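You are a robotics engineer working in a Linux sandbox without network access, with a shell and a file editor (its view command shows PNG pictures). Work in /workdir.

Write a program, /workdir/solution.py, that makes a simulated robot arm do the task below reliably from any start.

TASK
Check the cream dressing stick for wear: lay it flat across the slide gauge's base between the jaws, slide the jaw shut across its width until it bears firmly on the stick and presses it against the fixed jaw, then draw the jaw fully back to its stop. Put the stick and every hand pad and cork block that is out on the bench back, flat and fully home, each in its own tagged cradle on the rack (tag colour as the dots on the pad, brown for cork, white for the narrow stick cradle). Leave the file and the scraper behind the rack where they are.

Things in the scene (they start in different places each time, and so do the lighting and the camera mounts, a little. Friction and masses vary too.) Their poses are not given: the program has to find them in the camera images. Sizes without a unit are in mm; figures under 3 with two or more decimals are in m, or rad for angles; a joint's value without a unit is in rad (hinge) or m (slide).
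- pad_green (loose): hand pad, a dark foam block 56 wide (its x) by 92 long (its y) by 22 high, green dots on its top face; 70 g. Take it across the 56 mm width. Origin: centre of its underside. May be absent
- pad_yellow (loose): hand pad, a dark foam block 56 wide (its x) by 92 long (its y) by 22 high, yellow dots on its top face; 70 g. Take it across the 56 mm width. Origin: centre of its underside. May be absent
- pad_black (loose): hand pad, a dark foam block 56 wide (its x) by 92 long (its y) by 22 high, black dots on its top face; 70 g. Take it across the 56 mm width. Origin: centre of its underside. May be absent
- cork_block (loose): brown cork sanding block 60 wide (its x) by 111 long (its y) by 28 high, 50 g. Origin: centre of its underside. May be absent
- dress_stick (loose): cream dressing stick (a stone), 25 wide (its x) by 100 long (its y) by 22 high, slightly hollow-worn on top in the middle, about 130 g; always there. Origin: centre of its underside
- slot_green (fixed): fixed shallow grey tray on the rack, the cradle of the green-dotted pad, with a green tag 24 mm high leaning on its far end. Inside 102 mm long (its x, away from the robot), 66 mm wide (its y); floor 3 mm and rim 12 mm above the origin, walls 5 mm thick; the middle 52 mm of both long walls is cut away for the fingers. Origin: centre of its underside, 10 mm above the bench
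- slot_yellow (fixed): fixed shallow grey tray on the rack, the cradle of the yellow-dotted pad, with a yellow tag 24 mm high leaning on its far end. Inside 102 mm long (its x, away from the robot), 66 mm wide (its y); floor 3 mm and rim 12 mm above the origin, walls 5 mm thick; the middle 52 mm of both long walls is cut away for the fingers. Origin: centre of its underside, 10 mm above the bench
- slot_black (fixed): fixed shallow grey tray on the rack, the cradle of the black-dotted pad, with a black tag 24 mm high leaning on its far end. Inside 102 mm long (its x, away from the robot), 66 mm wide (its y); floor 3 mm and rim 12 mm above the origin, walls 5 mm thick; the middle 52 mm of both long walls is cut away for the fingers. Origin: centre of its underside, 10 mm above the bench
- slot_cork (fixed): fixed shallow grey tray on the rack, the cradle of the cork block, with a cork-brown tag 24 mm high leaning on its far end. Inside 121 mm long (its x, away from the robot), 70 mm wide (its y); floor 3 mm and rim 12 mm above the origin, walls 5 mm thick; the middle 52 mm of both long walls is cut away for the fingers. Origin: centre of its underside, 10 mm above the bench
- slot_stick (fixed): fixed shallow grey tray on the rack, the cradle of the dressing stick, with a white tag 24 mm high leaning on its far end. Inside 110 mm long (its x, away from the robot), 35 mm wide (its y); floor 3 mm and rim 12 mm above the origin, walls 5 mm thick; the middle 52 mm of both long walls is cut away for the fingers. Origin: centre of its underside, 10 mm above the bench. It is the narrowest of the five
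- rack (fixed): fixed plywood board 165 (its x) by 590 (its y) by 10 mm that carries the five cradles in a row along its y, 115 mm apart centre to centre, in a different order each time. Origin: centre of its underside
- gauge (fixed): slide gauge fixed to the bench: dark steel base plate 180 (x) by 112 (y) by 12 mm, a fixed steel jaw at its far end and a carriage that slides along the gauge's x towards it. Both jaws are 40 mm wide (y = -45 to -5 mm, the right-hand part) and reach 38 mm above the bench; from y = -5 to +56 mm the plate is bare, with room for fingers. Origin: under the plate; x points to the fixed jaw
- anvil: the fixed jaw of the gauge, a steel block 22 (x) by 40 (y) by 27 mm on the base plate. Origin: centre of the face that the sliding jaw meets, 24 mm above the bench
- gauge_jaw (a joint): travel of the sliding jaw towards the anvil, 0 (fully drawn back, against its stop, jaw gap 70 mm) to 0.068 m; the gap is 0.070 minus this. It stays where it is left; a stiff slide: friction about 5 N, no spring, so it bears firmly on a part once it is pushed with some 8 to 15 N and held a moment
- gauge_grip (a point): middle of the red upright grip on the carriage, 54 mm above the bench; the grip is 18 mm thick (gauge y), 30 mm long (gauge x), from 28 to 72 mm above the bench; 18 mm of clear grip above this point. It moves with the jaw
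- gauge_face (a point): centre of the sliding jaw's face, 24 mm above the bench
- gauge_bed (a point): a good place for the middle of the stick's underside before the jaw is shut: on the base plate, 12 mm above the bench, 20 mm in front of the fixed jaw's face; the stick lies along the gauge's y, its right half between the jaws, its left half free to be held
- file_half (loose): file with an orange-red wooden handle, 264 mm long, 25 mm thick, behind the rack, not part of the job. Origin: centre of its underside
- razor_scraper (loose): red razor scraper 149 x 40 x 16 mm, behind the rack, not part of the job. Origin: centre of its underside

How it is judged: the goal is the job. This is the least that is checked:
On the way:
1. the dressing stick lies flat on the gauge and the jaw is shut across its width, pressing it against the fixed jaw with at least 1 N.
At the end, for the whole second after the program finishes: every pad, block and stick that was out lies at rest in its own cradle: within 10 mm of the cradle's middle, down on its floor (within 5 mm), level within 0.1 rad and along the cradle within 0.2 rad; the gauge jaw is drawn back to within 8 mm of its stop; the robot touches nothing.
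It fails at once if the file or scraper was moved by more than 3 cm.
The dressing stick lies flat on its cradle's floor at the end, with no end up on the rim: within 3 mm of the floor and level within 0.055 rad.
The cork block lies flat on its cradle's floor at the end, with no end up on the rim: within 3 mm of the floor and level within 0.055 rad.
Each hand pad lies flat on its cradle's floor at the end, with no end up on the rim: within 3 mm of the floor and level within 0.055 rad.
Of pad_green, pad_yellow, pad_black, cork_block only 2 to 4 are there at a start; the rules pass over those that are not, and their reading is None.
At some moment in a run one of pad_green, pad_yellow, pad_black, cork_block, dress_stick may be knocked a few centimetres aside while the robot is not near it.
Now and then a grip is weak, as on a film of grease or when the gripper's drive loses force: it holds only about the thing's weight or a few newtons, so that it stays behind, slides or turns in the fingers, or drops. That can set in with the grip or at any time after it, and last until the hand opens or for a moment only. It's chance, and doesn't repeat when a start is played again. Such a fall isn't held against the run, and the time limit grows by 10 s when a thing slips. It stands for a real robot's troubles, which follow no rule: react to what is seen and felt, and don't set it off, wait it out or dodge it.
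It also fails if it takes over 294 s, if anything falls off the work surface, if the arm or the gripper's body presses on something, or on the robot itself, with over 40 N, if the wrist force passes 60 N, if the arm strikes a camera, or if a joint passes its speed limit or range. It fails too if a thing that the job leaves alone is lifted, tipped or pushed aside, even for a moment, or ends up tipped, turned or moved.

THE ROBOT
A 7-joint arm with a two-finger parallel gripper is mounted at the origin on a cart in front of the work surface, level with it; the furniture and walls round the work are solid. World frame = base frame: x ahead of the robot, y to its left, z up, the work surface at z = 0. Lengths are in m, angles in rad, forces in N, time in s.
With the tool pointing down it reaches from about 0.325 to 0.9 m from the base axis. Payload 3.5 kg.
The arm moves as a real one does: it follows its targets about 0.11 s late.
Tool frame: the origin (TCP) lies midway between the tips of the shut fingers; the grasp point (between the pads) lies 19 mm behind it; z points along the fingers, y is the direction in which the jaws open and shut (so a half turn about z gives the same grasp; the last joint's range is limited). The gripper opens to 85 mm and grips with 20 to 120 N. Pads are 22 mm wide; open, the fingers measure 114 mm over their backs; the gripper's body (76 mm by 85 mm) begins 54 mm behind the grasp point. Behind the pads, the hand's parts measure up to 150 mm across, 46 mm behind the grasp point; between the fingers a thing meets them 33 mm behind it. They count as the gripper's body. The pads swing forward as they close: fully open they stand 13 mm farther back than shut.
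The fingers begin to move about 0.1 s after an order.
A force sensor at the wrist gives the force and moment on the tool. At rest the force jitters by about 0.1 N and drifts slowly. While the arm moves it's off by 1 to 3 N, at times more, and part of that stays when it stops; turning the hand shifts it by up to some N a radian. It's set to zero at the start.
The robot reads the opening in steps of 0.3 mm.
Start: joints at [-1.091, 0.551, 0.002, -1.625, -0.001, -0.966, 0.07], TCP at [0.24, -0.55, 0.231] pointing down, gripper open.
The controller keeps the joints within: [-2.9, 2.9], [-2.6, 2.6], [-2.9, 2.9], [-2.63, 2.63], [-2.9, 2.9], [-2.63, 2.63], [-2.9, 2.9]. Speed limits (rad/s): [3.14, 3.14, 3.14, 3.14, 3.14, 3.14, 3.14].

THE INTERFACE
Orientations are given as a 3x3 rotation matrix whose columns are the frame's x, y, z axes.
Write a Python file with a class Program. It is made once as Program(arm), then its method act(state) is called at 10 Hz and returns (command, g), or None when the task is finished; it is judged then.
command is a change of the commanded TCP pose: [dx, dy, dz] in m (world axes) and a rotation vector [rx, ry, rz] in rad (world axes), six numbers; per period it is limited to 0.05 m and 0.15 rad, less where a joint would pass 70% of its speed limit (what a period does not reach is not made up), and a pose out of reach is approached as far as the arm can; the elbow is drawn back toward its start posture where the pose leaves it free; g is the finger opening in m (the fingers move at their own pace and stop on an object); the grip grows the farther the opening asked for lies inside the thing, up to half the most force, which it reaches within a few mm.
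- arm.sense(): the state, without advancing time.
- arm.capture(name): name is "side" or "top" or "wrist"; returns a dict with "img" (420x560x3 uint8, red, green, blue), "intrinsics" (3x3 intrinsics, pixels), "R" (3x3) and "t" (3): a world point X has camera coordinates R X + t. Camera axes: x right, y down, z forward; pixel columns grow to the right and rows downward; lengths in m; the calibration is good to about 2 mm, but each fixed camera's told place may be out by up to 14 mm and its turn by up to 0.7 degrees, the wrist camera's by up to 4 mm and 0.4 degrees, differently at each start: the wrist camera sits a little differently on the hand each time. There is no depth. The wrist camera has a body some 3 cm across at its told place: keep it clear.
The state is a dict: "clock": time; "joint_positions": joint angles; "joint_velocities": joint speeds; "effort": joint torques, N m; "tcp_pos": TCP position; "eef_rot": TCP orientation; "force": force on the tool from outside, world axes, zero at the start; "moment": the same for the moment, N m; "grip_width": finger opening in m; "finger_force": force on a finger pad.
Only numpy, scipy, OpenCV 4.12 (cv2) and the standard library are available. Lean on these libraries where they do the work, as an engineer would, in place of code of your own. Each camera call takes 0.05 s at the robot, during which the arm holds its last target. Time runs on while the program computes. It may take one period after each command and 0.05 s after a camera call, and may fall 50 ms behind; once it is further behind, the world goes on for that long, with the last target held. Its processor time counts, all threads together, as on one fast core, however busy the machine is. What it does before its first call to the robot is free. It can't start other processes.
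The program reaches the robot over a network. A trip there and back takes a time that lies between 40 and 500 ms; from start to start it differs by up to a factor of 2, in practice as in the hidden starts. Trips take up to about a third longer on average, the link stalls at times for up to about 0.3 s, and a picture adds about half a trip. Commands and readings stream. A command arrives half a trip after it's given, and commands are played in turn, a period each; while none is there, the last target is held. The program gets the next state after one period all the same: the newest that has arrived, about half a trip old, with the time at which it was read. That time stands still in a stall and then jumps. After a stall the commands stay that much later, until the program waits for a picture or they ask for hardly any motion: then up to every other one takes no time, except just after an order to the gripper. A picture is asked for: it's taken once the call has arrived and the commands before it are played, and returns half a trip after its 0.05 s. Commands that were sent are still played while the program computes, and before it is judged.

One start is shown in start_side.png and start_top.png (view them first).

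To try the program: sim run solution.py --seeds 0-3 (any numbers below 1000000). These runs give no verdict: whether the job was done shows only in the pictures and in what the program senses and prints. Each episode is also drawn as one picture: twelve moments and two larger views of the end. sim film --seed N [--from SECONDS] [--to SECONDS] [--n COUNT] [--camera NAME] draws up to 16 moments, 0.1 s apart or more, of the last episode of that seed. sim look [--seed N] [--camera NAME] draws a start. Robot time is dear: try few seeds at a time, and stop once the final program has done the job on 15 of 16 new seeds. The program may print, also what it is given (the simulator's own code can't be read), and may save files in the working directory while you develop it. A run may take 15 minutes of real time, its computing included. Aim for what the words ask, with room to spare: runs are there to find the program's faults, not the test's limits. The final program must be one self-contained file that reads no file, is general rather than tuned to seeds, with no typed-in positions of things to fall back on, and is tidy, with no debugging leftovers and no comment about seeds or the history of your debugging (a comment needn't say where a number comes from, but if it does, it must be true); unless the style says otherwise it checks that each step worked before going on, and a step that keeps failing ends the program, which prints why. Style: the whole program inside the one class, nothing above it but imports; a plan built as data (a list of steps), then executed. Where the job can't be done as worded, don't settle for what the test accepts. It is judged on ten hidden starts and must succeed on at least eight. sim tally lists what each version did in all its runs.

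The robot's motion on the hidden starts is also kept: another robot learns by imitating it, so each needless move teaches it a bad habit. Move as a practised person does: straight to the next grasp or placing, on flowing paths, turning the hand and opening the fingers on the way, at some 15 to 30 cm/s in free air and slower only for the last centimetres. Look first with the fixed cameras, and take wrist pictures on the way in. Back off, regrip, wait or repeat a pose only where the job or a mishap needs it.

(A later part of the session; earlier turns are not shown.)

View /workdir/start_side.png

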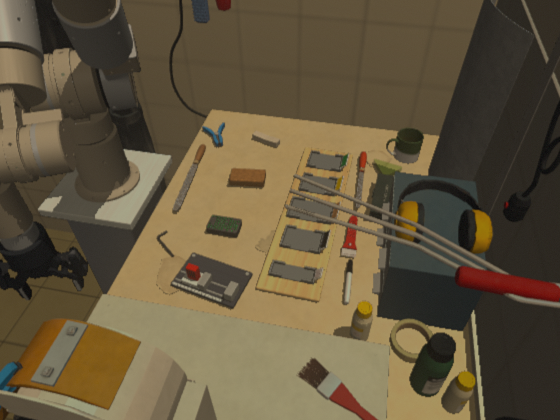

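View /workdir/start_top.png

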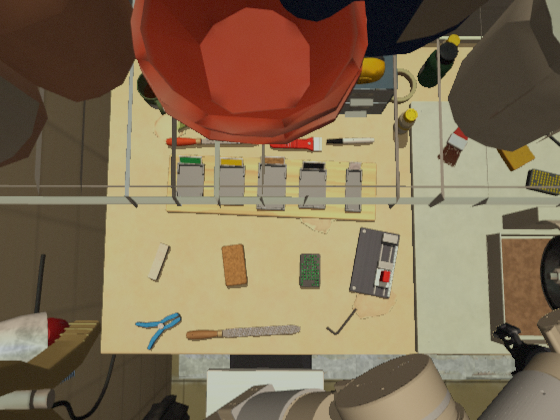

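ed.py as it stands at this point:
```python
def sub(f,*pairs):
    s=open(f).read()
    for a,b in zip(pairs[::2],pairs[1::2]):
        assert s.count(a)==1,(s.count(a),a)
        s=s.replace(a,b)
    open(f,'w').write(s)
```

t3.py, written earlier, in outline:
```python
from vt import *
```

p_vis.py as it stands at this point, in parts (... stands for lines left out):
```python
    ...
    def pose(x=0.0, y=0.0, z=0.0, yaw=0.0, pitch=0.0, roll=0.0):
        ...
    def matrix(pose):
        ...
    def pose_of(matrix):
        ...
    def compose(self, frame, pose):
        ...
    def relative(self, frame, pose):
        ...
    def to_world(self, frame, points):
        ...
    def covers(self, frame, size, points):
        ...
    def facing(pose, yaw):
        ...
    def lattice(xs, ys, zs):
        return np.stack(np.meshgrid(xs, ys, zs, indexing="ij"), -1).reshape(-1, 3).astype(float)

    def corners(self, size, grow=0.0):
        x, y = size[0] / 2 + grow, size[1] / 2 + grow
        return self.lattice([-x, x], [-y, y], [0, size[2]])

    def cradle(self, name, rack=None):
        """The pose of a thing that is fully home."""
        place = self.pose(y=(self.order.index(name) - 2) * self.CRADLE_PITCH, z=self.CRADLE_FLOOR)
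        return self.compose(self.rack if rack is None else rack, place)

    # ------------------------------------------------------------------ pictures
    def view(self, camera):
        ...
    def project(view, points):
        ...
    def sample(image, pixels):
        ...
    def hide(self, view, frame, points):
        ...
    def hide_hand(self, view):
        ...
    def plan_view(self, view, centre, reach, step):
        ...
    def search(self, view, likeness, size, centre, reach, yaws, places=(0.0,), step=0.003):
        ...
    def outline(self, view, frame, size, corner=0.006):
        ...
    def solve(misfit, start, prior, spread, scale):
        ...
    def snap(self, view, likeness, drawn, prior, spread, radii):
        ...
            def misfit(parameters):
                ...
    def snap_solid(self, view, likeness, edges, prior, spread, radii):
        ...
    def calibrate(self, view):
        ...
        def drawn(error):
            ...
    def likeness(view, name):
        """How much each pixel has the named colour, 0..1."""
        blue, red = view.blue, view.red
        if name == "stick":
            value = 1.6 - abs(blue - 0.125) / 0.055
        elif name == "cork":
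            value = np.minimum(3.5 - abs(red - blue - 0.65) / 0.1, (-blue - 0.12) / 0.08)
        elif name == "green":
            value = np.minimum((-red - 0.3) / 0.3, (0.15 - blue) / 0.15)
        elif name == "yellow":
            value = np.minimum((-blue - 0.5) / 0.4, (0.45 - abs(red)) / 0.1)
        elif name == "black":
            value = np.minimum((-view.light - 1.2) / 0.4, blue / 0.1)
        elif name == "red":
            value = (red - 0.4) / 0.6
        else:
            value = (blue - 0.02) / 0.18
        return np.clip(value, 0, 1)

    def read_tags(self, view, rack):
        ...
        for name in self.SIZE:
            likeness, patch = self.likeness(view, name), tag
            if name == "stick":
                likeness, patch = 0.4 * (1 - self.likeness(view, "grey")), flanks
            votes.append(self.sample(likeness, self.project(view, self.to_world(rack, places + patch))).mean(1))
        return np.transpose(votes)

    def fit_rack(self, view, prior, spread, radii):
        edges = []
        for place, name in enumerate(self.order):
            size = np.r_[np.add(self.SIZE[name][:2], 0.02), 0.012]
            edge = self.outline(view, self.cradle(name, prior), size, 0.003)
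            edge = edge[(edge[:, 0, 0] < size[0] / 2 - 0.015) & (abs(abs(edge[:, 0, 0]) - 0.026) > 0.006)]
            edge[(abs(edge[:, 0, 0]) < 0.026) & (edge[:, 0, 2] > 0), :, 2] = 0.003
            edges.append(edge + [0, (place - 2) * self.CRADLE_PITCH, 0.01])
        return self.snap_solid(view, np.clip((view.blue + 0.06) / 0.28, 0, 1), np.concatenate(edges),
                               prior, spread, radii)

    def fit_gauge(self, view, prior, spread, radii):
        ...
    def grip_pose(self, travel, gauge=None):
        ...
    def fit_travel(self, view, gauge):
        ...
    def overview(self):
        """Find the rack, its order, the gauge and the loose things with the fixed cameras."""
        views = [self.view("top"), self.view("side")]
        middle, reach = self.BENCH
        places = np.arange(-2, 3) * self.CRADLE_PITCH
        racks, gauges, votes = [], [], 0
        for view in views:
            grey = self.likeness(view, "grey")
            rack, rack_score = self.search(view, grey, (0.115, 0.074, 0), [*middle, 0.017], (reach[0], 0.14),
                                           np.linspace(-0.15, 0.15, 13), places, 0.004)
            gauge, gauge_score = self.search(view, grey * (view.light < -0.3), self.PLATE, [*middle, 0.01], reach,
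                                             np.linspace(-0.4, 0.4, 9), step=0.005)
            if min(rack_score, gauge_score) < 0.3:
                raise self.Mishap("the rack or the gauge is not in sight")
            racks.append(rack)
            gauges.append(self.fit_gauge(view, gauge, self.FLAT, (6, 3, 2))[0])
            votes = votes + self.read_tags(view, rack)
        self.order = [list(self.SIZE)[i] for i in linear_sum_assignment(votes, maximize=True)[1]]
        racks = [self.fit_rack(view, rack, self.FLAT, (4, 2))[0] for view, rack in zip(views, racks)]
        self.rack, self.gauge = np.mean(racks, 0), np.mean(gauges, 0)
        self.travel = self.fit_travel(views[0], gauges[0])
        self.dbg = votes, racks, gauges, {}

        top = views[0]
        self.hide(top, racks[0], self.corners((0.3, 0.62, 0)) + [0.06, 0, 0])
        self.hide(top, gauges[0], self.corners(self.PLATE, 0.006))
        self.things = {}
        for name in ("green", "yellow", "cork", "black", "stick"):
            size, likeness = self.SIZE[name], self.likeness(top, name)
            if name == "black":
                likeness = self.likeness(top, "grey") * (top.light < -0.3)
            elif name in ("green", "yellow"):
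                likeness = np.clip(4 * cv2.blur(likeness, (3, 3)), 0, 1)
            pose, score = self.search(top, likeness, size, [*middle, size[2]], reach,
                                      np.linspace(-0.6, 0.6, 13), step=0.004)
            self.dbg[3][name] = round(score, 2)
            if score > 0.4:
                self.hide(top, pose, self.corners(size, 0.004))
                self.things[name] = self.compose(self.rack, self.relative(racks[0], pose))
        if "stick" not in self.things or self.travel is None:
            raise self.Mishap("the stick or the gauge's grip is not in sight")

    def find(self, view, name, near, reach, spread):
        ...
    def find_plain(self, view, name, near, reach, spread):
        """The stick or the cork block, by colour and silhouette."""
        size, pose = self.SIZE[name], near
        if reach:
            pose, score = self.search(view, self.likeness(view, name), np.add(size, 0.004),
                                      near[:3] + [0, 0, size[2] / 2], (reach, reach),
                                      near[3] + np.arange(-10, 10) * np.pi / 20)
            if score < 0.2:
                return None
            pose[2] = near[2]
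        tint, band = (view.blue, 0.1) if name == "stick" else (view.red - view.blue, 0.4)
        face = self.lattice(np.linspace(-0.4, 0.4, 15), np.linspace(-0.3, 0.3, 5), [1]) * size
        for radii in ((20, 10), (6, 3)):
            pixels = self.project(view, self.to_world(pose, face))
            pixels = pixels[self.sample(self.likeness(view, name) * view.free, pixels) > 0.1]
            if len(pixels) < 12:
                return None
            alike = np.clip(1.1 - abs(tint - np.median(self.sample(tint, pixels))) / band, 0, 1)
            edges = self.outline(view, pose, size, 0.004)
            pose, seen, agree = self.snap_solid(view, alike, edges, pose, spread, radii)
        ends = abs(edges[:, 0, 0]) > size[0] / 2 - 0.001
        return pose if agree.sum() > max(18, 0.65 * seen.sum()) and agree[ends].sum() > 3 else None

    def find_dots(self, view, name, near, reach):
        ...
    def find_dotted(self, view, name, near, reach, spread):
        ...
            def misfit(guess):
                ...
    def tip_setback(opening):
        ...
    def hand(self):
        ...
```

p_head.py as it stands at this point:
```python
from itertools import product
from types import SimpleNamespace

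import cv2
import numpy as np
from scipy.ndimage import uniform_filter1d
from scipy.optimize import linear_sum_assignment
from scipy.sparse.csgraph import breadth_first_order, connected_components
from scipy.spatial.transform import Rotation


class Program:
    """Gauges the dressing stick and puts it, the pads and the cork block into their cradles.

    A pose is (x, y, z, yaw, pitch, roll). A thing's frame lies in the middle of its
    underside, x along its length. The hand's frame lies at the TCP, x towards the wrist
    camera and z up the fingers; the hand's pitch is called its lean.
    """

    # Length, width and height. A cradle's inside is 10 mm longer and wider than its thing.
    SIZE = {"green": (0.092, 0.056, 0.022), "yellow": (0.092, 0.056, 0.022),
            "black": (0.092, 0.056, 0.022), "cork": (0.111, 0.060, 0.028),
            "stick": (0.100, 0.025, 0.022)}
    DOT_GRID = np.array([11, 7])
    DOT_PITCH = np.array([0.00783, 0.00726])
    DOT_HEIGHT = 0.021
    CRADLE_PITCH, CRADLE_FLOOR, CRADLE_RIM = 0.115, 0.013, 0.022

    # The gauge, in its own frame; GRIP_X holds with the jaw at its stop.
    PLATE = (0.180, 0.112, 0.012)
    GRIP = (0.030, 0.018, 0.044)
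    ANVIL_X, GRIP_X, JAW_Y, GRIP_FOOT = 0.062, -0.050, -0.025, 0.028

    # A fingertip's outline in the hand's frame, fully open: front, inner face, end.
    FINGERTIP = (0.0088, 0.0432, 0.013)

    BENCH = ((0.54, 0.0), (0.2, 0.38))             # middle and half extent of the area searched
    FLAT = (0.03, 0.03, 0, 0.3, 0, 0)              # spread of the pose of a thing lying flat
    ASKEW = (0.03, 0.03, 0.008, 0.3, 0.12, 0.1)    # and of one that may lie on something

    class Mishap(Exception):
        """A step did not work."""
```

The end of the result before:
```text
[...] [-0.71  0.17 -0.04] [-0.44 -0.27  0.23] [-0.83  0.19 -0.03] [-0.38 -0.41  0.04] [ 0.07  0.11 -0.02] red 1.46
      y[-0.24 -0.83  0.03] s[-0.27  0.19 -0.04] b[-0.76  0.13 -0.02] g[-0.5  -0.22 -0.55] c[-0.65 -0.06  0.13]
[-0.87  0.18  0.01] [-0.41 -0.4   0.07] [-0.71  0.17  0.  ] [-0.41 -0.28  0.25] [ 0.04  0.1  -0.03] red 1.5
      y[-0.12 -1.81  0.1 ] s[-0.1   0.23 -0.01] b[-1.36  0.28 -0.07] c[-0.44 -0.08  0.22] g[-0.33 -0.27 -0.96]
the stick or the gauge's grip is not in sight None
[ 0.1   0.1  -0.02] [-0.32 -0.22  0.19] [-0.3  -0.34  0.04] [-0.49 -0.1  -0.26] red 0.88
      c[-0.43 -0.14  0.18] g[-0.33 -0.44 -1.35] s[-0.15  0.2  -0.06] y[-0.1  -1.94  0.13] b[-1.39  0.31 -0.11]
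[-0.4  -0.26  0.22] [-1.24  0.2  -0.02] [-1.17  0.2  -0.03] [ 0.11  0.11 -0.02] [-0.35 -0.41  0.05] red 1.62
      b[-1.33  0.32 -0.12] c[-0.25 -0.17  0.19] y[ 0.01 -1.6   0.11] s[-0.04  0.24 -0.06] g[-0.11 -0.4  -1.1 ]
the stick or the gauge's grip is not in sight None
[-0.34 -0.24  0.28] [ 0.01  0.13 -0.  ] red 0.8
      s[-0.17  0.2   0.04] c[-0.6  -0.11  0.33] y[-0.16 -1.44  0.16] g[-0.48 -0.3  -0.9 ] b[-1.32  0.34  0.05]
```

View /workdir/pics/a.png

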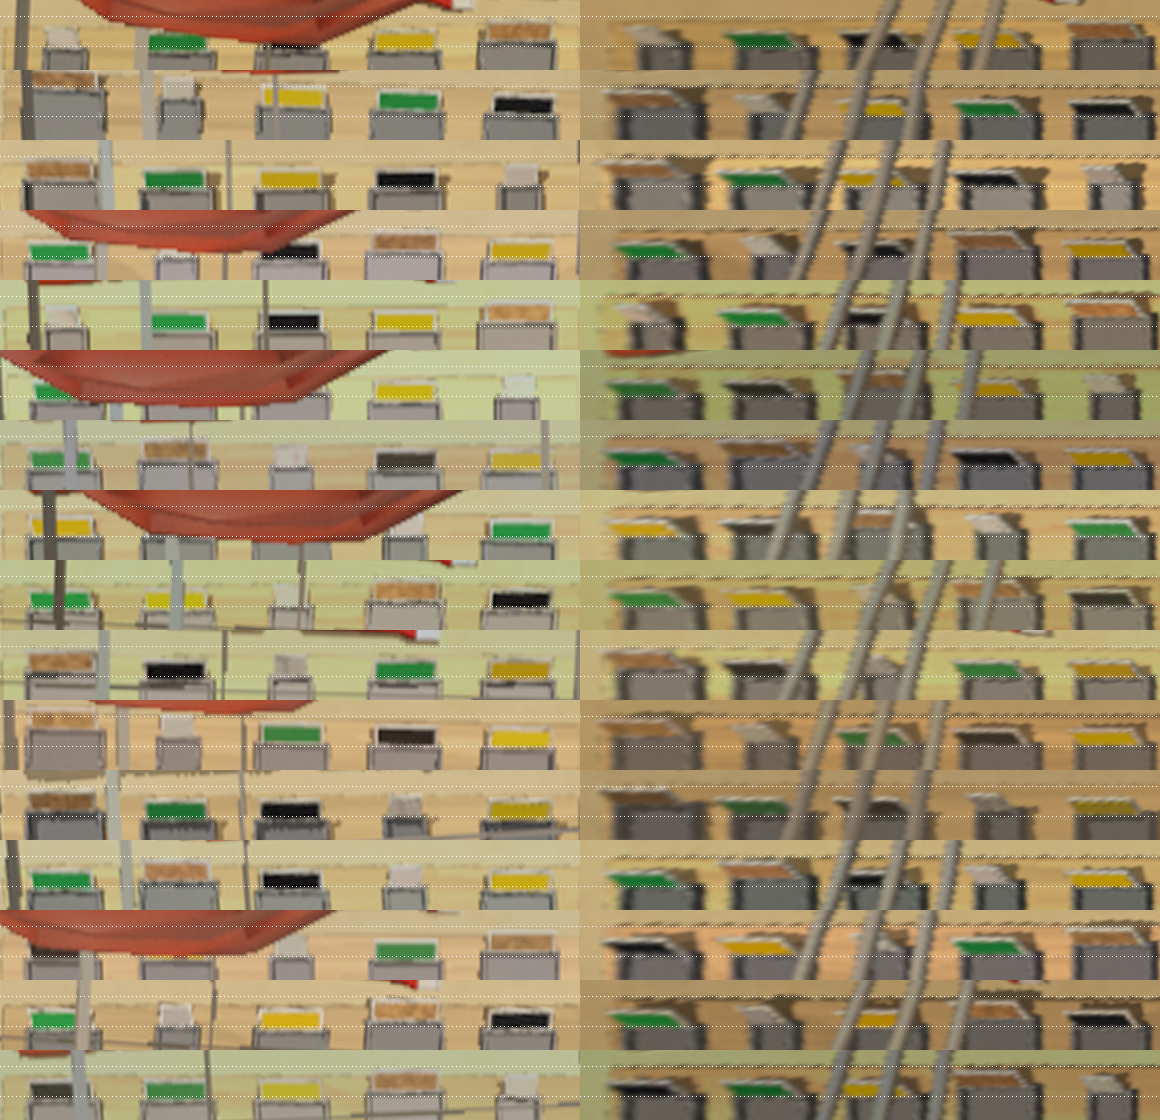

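```bash
cd /workdir; export OMP_NUM_THREADS=1; python3 - <<'E'
from ed import sub
s=open('p_vis.py').read()
a=s.index("        blue, red = view.blue, view.red");b=s.index("    def fit_rack")
s=s[:a]+'''        light, blue, red = view.light, view.blue, view.red
        tests = {
            "stick": lambda: [1.6 - abs(blue - 0.125) / 0.055],
            "cork": lambda: [2.7 - abs(blue + 0.31) / 0.07, 4 - abs(red - 0.36) / 0.07],
            "green": lambda: [(-red - 0.14) / 0.25, (0.12 - blue) / 0.15],
            "yellow": lambda: [(-blue - np.maximum(red, 0) - 0.2) / 0.35, (red + 0.25) / 0.1],
            "black": lambda: [(-light - 0.6) / 0.6, blue / 0.1],
            "red": lambda: [(red - 0.3) / 0.4],
            "grey": lambda: [(blue - 0.02) / 0.13],
        }
        return np.clip(np.min(tests[name](), 0), 0, 1)

    def read_tags(self, view, rack):
        """Votes for which thing (columns) each cradle (rows) belongs to, by its tag and its size."""
        places = self.lattice([0], np.arange(-2, 3) * self.CRADLE_PITCH, [0])[:, None]
        across = np.arange(-0.024, 0.025, 0.002)

        def share(colour, first, last, ys, z):
            patches = self.to_world(rack, places + self.lattice(np.arange(first, last, 0.002), ys, [z]))
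            return self.sample(self.likeness(view, colour), self.project(view, patches)).mean(1)

        votes = {name: share(name, 0.054, 0.08, across, 0.033) for name in ("green", "yellow", "black", "cork")}
        votes["cork"] = 0.5 * votes["cork"] + share("grey", -0.08, -0.05, across, 0.016)
        votes["stick"] = -share("grey", -0.04, 0.04, [-0.032, 0.032], self.CRADLE_FLOOR)
        return np.transpose([votes[name] for name in self.SIZE])

'''+s[b:]
open('p_vis.py','w').write(s)
sub('p_vis.py','view.blue, 0.4)','view.blue, 0.25)','view.light < -0.3','view.light < -0.2','top.light < -0.3','top.light < -0.2')
E
python3 t3.py
```

View /workdir/pics/a.png

```text
0.40 cybgs 0.47 [0.654 0.022 0.048] [-0.014  0.028 -0.   ] [ 0.438 -0.321  0.188] [-0.013  0.026  0.005] 0.027 [0.78, 0.26, 0.32, 0.89, 0.88] [-3.5  2.3 -0.2]
       g[ 0.44 -0.13  0.1 ] b[0.39 0.09 0.  ] s[0.4 0.3 0.1]
0.57 bgysc 0.86 [ 0.651 -0.007 -0.044] [ 0.003 -0.002  0.023] [ 0.449 -0.3    0.055] [ 0.011 -0.003 -0.001] 0.031 [0.2, 0.82, 0.91, 0.9, 0.9] [ 0.4  2.5 -0.3]
       y[0.42 0.09 0.09] c[ 0.42  0.2  -0.11] b[ 0.44 -0.13 -0.01] s[0.43 0.3  0.19]
0.57 sbygc 0.95 [ 0.665 -0.001 -0.048] [ 0.002 -0.008 -0.008] [ 0.451 -0.304 -0.155] [-0.003 -0.006 -0.01 ] 0.020 [0.8, 0.83, 0.93, 0.89, 0.87] [-0.2  3.   1.1]
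       g[0.46 0.3  0.  ] y[0.43 0.2  0.1 ] c[ 0.42 -0.12  0.  ] b[ 0.44 -0.01  0.1 ] s[0.43 0.1  0.1 ]
0.37 ycbsg 1.14 [ 0.658 -0.021  0.007] [-0.008 -0.003  0.008] [ 0.436 -0.317 -0.164] [-0.011 -0.009  0.009] 0.031 [0.76, 0.83, 0.92, 0.25, 0.83] [-0.8  0.8 -1.8]
       g[ 0.42 -0.13 -0.1 ] y[0.46 0.28 0.1 ] c[0.45 0.18 0.1 ] s[ 0.44 -0.02  0.1 ]
0.42 cybgs 1.59 [ 0.654  0.015 -0.028] [ 0.008 -0.008 -0.015] [ 0.443 -0.303  0.081] [ 0.004 -0.002 -0.022] 0.016 [0.6, 0.24, 0.3, 0.85, 0.89] [ 0.1 -2.7  0.9]
       g[0.42 0.29 0.01] b[ 0.44 -0.02  0.01] s[ 0.39 -0.11  0.21]
0.51 sycbg 1.05 [ 0.651  0.001 -0.053] [-0.003  0.007 -0.014] [ 0.431 -0.3   -0.113] [-0.006  0.013 -0.01 ] 0.027 [0.65, 0.79, 0.91, 0.84, 0.81] [-0.9 -1.   2.6]
       g[0.4  0.09 0.01] y[0.44 0.19 0.01] c[ 0.41 -0.02 -0.09] b[ 0.43  0.3  -0.09] s[ 0.44 -0.12  0.11]
0.64 ybscg 1.34 [ 0.661 -0.002 -0.013] [-0.011 -0.017  0.015] [ 0.444 -0.312 -0.028] [-0.009 -0.021  0.009] 0.035 [0.33, 0.53, 0.3, 0.23, 0.89] [ 0.3  1.4 -2.7]
       y[0.45 0.19 0.09] s[0.4  0.09 0.29]
0.67 gscby 0.64 [ 0.654  0.02  -0.022] [ 0.011 -0.007  0.009] [ 0.439 -0.301  0.012] [ 0.012 -0.007  0.004] 0.026 [0.23, 0.76, 0.33, 0.91, 0.87] [-1.8  0.9 -0.5]
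       y[0.4  0.08 0.1 ] b[ 0.43 -0.12 -0.  ] s[ 0.41  0.29 -0.1 ]
0.62 bcsyg 1.13 [0.655 0.008 0.03 ] [ 0.001  0.009 -0.   ] [ 0.437 -0.325  0.041] [-0.     0.006 -0.   ] 0.020 [0.62, 0.73, 0.32, 0.88, 0.83] [-2.2  1.6 -0.4]
       g[ 0.4   0.28 -0.1 ] y[ 0.42 -0.03 -0.2 ] b[ 0.42  0.18 -0.1 ] s[0.45 0.08 0.  ]
0.69 ygsbc 1.53 [ 0.662 -0.002  0.034] [ 0.027 -0.002 -0.017] [ 0.446 -0.309 -0.164] [ 0.021  0.    -0.011] 0.024 [0.72, 0.77, 0.9, 0.89, 0.85] [ 0.6  0.7 -1. ]
       g[0.41 0.09 0.01] y[ 0.4  -0.01 -0.09] c[0.43 0.3  0.01] b[ 0.41 -0.12  0.11] s[ 0.4   0.19 -0.19]
0.67 ybgsc 0.99 [ 0.653  0.003 -0.033] [-0.001 -0.019  0.012] [ 0.431 -0.301  0.073] [ 0.006 -0.014 -0.006] 0.018 [0.61, 0.66, 0.91, 0.52, 0.88] [-3.3  2.3  2.7]
       g[ 0.41  0.2  -0.01] y[ 0.43  0.1  -0.01] c[ 0.41  0.31 -0.01] b[ 0.4  -0.01 -0.01] s[ 0.42 -0.11 -0.21]
0.60 ysbgc 1.27 [ 0.643  0.003 -0.05 ] [-0.015 -0.008 -0.008] [ 0.428 -0.306 -0.14 ] [-0.018 -0.002 -0.008] 0.026 [0.79, 0.82, 0.91, 0.92, 0.82] [0.2 3.2 2. ]
       g[ 0.39 -0.13  0.  ] y[0.4  0.08 0.1 ] c[0.4  0.29 0.  ] b[0.39 0.19 0.  ] s[ 0.42 -0.01 -0.1 ]
0.61 ysbcg 1.52 [ 0.648  0.024 -0.037] [ 0.014  0.007 -0.015] [ 0.442 -0.315  0.118] [ 0.01   0.009 -0.013] 0.030 [0.75, 0.8, 0.9, 0.88, 0.86] [-1.2  0.1 -2.6]
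       g[ 0.42 -0.12  0.11] y[0.42 0.09 0.01] c[ 0.45 -0.01  0.01] b[0.39 0.2  0.01] s[ 0.43  0.29 -0.19]
0.58 cgsyb 0.80 [ 0.662  0.022 -0.029] [0.026 0.002 0.001] [ 0.442 -0.293 -0.114] [0.024 0.002 0.006] 0.027 [0.68, 0.73, 0.89, 0.23, 0.86] [ 1.2  1.  -1.3]
       g[ 0.44  0.3  -0.2 ] y[0.44 0.2  0.1 ] c[ 0.44  0.09 -0.  ] s[ 0.4  -0.01  0.3 ]
0.41 bcysg 1.44 [ 0.657 -0.005  0.053] [ 0.001  0.028 -0.001] [ 0.449 -0.331  0.179] [-0.002  0.024  0.01 ] 0.032 [0.79, 0.82, 0.92, 0.89, 0.86] [-0.1  2.2 -0.3]
       g[ 0.43 -0.03  0.  ] y[0.45 0.3  0.1 ] c[0.4  0.08 0.1 ] b[ 0.44 -0.12  0.1 ] s[ 0.44  0.18 -0.1 ]
0.64 scygb 1.02 [ 0.657  0.017 -0.056] [0.002 0.005 0.005] [ 0.441 -0.321 -0.096] [ 0.003 -0.001  0.009] 0.030 [0.23, 0.23, 0.89, 0.35, 0.89] [-4.3  0.4 -2.3]
       c[0.42 0.09 0.1 ] s[ 0.43 -0.02  0.3 ]

0 G[ 0.4477 -0.3221  0.1106] 126/126 0.03151646245719193 g[ 0.4291 -0.1238  0.0725]
1 G[ 0.4475 -0.322   0.1114] 86/96 0.029051130864874347 R[ 0.6543  0.0171 -0.0392] 42/42 
2 R[ 0.6541  0.0166 -0.0451] 58/58 g[ 0.4272 -0.1237  0.071 ]
3 g[ 0.4267 -0.1237  0.0714]y[0.4211 0.0832 0.0234]
4 g[ 0.4275 -0.1241  0.0729]y[0.4218 0.083  0.021 ]
5 g[ 0.427  -0.1242  0.073 ]y[0.4218 0.0827 0.0228]b[0.4001 0.1953 0.0866]
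6 g[ 0.4275 -0.1245  0.072 ]y[0.4219 0.0826 0.0231]
7 g[ 0.4269 -0.1244  0.0713]y[0.4212 0.0828 0.0245]
8 R[ 0.6543  0.018  -0.0455] 216/216 c[ 0.4455 -0.0146  0.0201]

0 G[ 0.4431 -0.3007 -0.1145] 132/132 0.02808829959081491 
1 G[ 0.444  -0.2996 -0.1144] 81/109 None R[ 0.662   0.0137 -0.0351] 44/44 
2 R[ 0.6612  0.0133 -0.038 ] 51/51 s[ 0.4037 -0.0174  0.2577]
3 c[0.4334 0.0873 0.0635]s[ 0.403  -0.017   0.2569]
4 s[ 0.4037 -0.0183  0.2548]
5 s[ 0.4026 -0.0185  0.2545]
6 s[ 0.4041 -0.019   0.2594]
7 c[0.4364 0.0881 0.0613]s[ 0.4026 -0.0185  0.2561]
8 R[ 0.6605  0.0133 -0.0347] 226/226 s[ 0.4031 -0.0172  0.2485]

0 G[ 0.4482 -0.3062  0.0741] 132/132 0.015655588453970876 s[ 0.3978 -0.1188  0.2222]
1 G[ 0.4482 -0.3062  0.0738] 132/132 0.015534483676749217 s[ 0.3976 -0.1189  0.2267]
2 G[ 0.4466 -0.3079  0.0781] 65/65 None b[ 0.4445 -0.0206 -0.0661]s[ 0.3962 -0.1188  0.2306]
3 G[ 0.4466 -0.308   0.0768] 65/65 None b[ 0.4444 -0.0205 -0.0656]s[ 0.3962 -0.1189  0.2309]
4 b[ 0.4429 -0.0202 -0.0625]s[ 0.393  -0.1179  0.2217]
5 b[ 0.4429 -0.0201 -0.064 ]s[ 0.3929 -0.1181  0.2211]
6 R[ 0.6583  0.0118 -0.0363] 180/180 
7 R[ 0.6583  0.0118 -0.0365] 181/181 
8 R[ 0.6607  0.0119 -0.0367] 138/139 

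0 G[ 0.4387 -0.3099 -0.1658] 66/71 None R[ 0.6553 -0.0096 -0.0562] 176/176 c[ 0.4054 -0.1289 -0.0208]
1 G[ 0.4385 -0.31   -0.1661] 64/69 None R[ 0.6553 -0.0097 -0.0569] 176/176 c[ 0.4054 -0.1289 -0.023 ]
2 b[ 0.4266 -0.0175  0.0908]s[0.4225 0.0897 0.1355]
3 b[ 0.4265 -0.0179  0.095 ]s[0.4224 0.0897 0.135 ]
4 R[ 0.6548 -0.0088 -0.0623] 146/152 
5 R[ 0.6544 -0.0088 -0.0625] 150/155 
6 R[ 0.6524 -0.0081 -0.0558] 95/97 
7 R[ 0.6521 -0.0083 -0.0569] 96/98 
8 R[ 0.6531 -0.0087 -0.0592] 112/112
```

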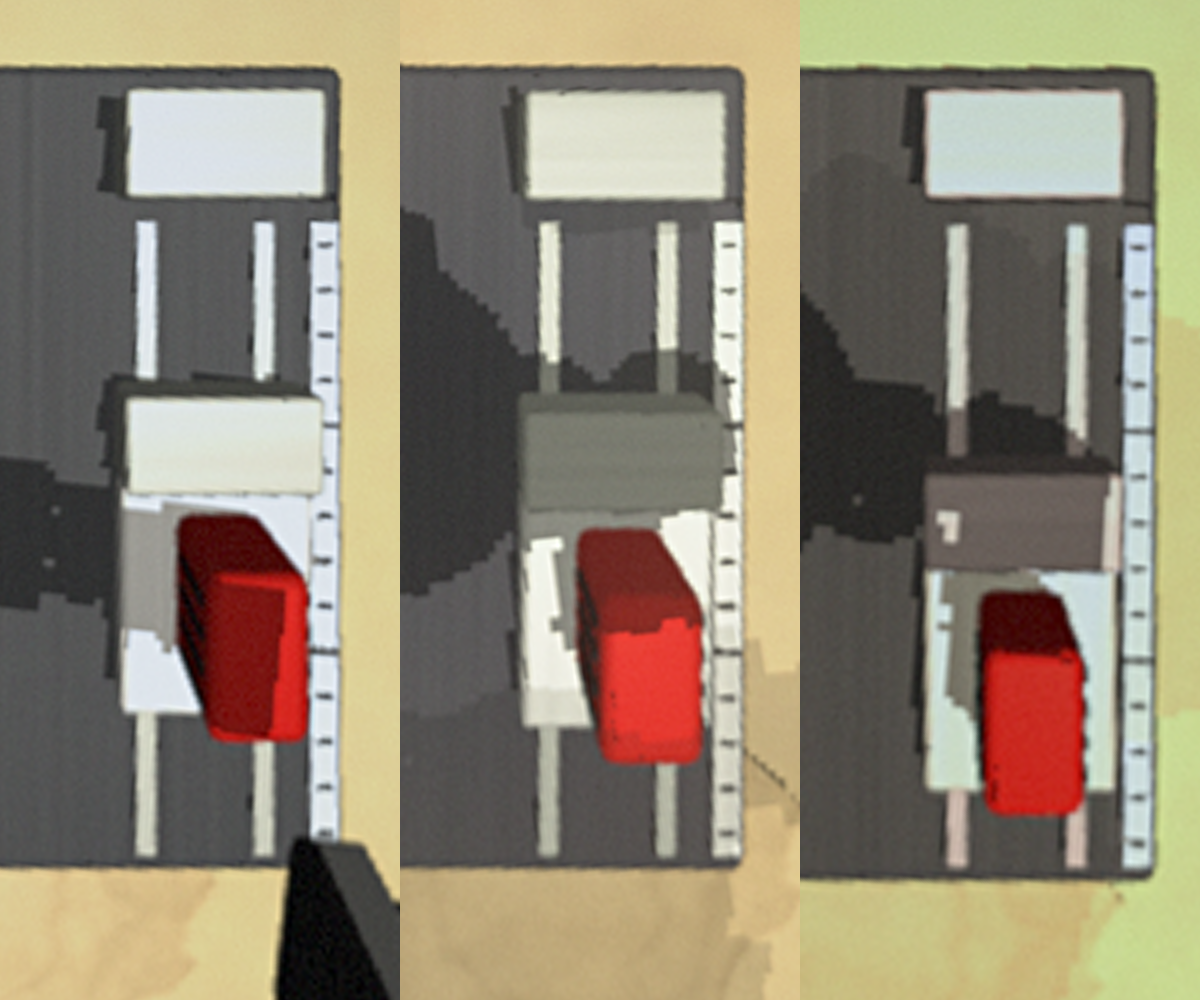

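```bash
cd /workdir; export OMP_NUM_THREADS=1; python3 - <<'E'
from ed import sub
s=open('p_vis.py').read()
a=s.index('        for name in ("green", "yellow", "cork", "black", "stick"):');b=s.index('        if "stick" not in self.things')
s=s[:a]+'''        padlike = np.clip(cv2.blur(np.maximum(abs(top.blue), -top.red), (3, 3)) / 0.06 - 0.6, 0, 1)
        padlike *= cv2.blur(top.light, (5, 5)) < -0.12
        for kind in ("cork", "pad", "pad", "pad", "stick"):
            size = self.SIZE.get(kind, self.SIZE["black"])
            pose, score = self.search(top, padlike if kind == "pad" else self.likeness(top, kind), size,
                                      [*middle, size[2]], reach, np.linspace(-0.5, 0.5, 11), step=0.004)
            self.dbg[3][len(self.dbg[3])] = round(score, 2)
            if score < 0.5:
                continue
            if kind == "pad":
                face = self.project(top, self.to_world(pose, self.face(size)))
                tint = [self.sample(channel, face).mean() for channel in (top.blue, top.red)]
                kind = min((name for name in self.PAD_TINT if name not in self.things),
                           key=lambda name: cosine(tint, self.PAD_TINT[name]))
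            self.hide(top, pose, self.corners(size, 0.004))
            self.things[kind] = self.compose(self.rack, self.relative(racks[0], pose))
'''+s[b:]
open('p_vis.py','w').write(s)
sub('p_vis.py','''        face = self.lattice(np.linspace(-0.4, 0.4, 15), np.linspace(-0.3, 0.3, 5), [1]) * size
''','','self.to_world(pose, face))','self.to_world(pose, self.face(size)))','    def cradle(','''    def face(self, size):
        return self.lattice(np.linspace(-0.4, 0.4, 25), np.linspace(-0.3, 0.3, 9), [1]) * size

    def cradle(''','len(pixels) < 12','len(pixels) < 30')
sub('p_head.py','0.062, -0.050','0.060, -0.0495','    DOT_GRID','    PAD_TINT = {"green": (-0.1, -0.3), "yellow": (-0.4, 0.07), "black": (0.17, 0.02)}  # blue, red\n    DOT_GRID','from scipy.spatial.transform','from scipy.spatial.distance import cosine\nfrom scipy.spatial.transform')
E
python3 t3.py | head -32 | cut -c1-12,100-; cat > t5.py <<'E'
from t3 import *
ims=[]
for (L,P),n in zip(load('d2')*2,('cork','stick','x','cork')):
    if n=='x':continue
    p=ov(dict(top=P[0],side=P[1],wrist=P[2],st=P[2]['st']));W=[c for c in P if c['name']=='wrist'][1:10]
    for i in (4,5):
        v=vw(p,W[i]);t=v.red-v.blue
        ims+=[(W[i]['img']*(.5+.5*v.free[...,None])+(1-v.free[...,None])*[0,0,90]).astype(np.uint8)]+[np.uint8(np.clip(x,0,1)*255)[...,None].repeat(3,2) for x in (p.likeness(v,n),t+.2,v.blue*1.6+.6)]
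        if n=='cork':print([(v.blue[y:y+9,280:289].mean(),v.red[y:y+9,280:289].mean()) for y in (110,160,220)])
save('a',cv2.resize(grid(ims,4),None,fx=.7,fy=.7,interpolation=cv2.INTER_AREA))
E
python3 t5.py
```

View /workdir/pics/a.png

```text
0.50 cybgs 0.005] 0.026 [0.21, 0.91, 0.9, 0.26, 0.88] [-3.5  2.3 -0.2]
       g[ 0.
0.43 bgysc 0 -0.001] 0.030 [0.91, 0.92, 0.91, 0.25, 0.9] [ 0.4  2.5 -0.3]
       c[ 0.
0.45 sbygc 0 -0.01 ] 0.019 [0.93, 0.9, 0.89, 0.86, 0.87] [-0.2  3.   1.1]
       c[ 0.1 ]
0.41 ycbsg 1  0.009] 0.030 [0.92, 0.91, 0.91, 0.25, 0.83] [-0.8  0.8 -1.8]
       c[0.4
0.47 cybgs 1 -0.022] 0.015 [0.23, 0.88, 0.82, 0.29, 0.89] [ 0.1 -2.7  0.9]
       g[ 0.
0.36 sycbg 1 -0.01 ] 0.027 [0.91, 0.91, 0.87, 0.87, 0.81] [-0.9 -1.   2.6]
       c[ 0.12  0.11]
0.50 ybscg 1  0.009] 0.035 [0.22, 0.89, 0.8, 0.26, 0.89] [ 0.3  1.4 -2.7]
       y[0.4
0.44 gscby 0  0.004] 0.025 [0.23, 0.94, 0.92, 0.26, 0.87] [-1.8  0.9 -0.5]
       b[ 0.
0.43 bcsyg 1.   ] 0.020 [0.23, 0.9, 0.89, 0.87, 0.83] [-2.2  1.6 -0.4]
       g[0.4
0.31 ygsbc 1 -0.011] 0.023 [0.9, 0.92, 0.9, 0.9, 0.85] [ 0.6  0.7 -1. ]
       c[0.419 -0.19]
0.36 ybgsc 0 -0.006] 0.017 [0.91, 0.89, 0.87, 0.7, 0.88] [-3.3  2.3  2.7]
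       c[ 0.-0.11 -0.21]
0.32 ysbgc 1 -0.008] 0.026 [0.91, 0.94, 0.91, 0.9, 0.82] [0.2 3.2 2. ]
       c[0.41 ]
0.30 ysbcg 1 -0.013] 0.029 [0.9, 0.91, 0.91, 0.9, 0.86] [-1.2  0.1 -2.6]
       c[ 0.-0.19]
0.31 cgsyb 06] 0.027 [0.89, 0.89, 0.89, 0.24, 0.86] [ 1.2  1.  -1.3]
       c[ 0.
0.31 bcysg 1  0.01 ] 0.031 [0.92, 0.9, 0.86, 0.82, 0.86] [-0.1  2.2 -0.3]
       c[0.4-0.1 ]
0.39 scygb 1.009] 0.030 [0.89, 0.49, 0.49, 0.49, 0.89] [-4.3  0.4 -2.3]
       c[0.4
[(np.float32(-0.23338254), np.float32(0.29861248)), (np.float32(-0.23975591), np.float32(0.30163127)), (np.float32(-0.21712424), np.float32(0.29164362))]
[(np.float32(-0.19582808), np.float32(0.26638305)), (np.float32(-0.2147814), np.float32(0.27880582)), (np.float32(-0.23963405), np.float32(0.28513655))]
[(np.float32(-0.010348521), np.float32(0.004740865)), (np.float32(-0.0013828469), np.float32(0.0010267276)), (np.float32(-0.0031796105), np.float32(0.0034206857))]
[(np.float32(0.004163392), np.float32(-0.0029616666)), (np.float32(0.003682734), np.float32(0.0011751255)), (np.float32(0.12417606), np.float32(-0.029129276))]
```

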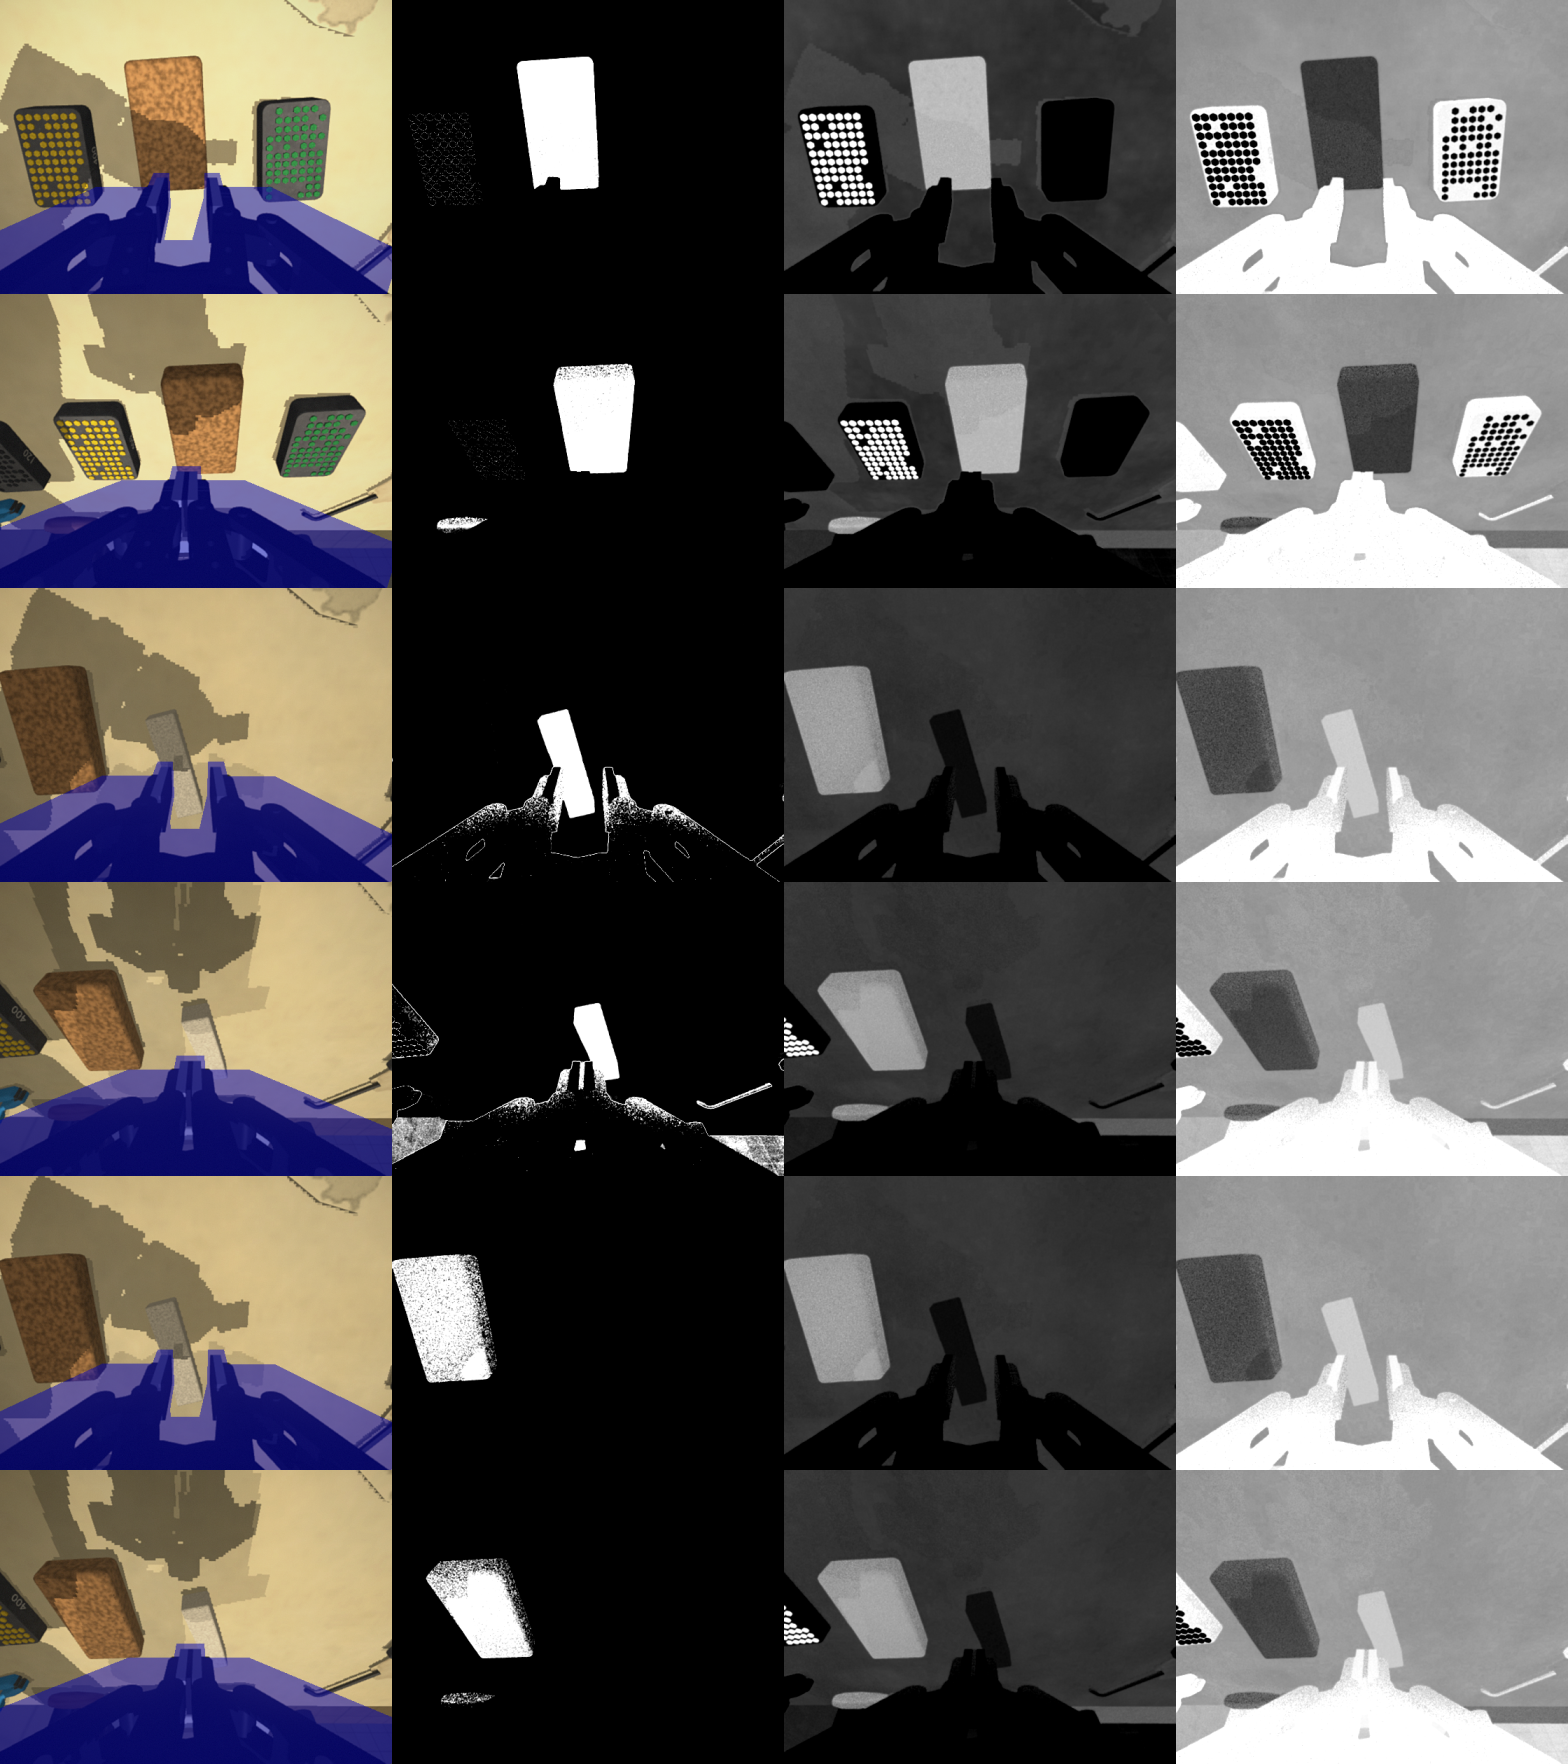

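```bash
cd /workdir; export OMP_NUM_THREADS=1; cat > t6.py <<'E'
from t3 import *
ims=[]
for L,P in load('d2')+load('d1'):
    p=ov(dict(top=P[0],side=P[1],wrist=P[2],st=P[2]['st']));W=[c for c in P if c['name']=='wrist'][1:9]
    o=p.snap_solid
    def ss(*a): r=o(*a);p.last=a,r;return r
    p.snap_solid=ss
    for n in ('cork','stick'):
      for c in W:
        if n not in p.things: continue
        v=vw(p,c);p.last=None;r=p.find(v,n,p.things[n],.05,p.FLAT)
        if p.last is None or p.last[1][1].mean()<.8: continue
        (v,al,ed,*_),(po,s,a)=p.last;S=np.array(p.SIZE[n])
        f,s2,a2=p.snap(v,al,lambda x:p.project(v,p.to_world(x[:6],ed*x[6:]/S)),np.r_[po,S],list(p.FLAT)+[.01,.01,0],(10,6,3));print(n,r is not None,a.mean().round(2),f[[0,1,3,6,7]],a2.mean().round(2))
        if n=='cork':
          im=cv2.resize(c['img'],None,fx=2,fy=2);u=p.project(v,p.to_world(po,ed[:,0]))*2+.5
          for q in u: cv2.circle(im,tuple(np.int32(q+.5)),1,(0,0,255),-1)
          ims.append(cv2.getRectSubPix(im,(440,440),tuple(u.mean(0))))
save('a',grid(ims[:8],4))
E
python3 t6.py
```

View /workdir/pics/a.png

```text
cork False 0.49 [ 0.4506 -0.0162  0.0603  0.1068  0.0571] 1.0
cork False 0.49 [ 0.4495 -0.0158  0.0597  0.1071  0.0571] 0.97
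cork False 0.42 [ 0.4518 -0.0173  0.0589  0.1072  0.0571] 0.86
cork False 0.49 [ 0.4507 -0.0167  0.0585  0.1028  0.0565] 0.89
cork False 0.49 [ 0.451  -0.0176  0.0567  0.1071  0.0564] 1.0
cork False 0.5 [ 0.45   -0.0173  0.057   0.1072  0.0558] 1.0
cork False 0.5 [0.4367 0.0837 0.0687 0.1015 0.0531] 0.96
cork False 0.5 [0.4367 0.0836 0.0716 0.1074 0.0541] 1.0
stick True 1.0 [ 0.4038 -0.0174  0.2576  0.0994  0.0247] 1.0
stick True 1.0 [ 0.4029 -0.017   0.2561  0.0993  0.0245] 1.0
stick True 0.82 [ 0.4039 -0.0184  0.2571  0.0988  0.0244] 0.82
stick True 1.0 [ 0.4042 -0.019   0.2604  0.0992  0.0244] 1.0
stick True 1.0 [ 0.4026 -0.0185  0.2557  0.0993  0.024 ] 1.0
stick True 0.75 [ 0.3979 -0.1193  0.2308  0.1     0.0225] 0.85
stick True 0.75 [ 0.3977 -0.1193  0.2299  0.1     0.0225] 0.87
stick True 1.0 [ 0.3964 -0.1187  0.2314  0.0985  0.0247] 1.0
stick True 1.0 [ 0.3964 -0.1188  0.2314  0.0987  0.0248] 1.0
stick True 0.75 [0.424  0.0892 0.1389 0.097  0.0223] 1.0
stick True 0.75 [0.4239 0.089  0.1373 0.0968 0.0223] 1.0
```

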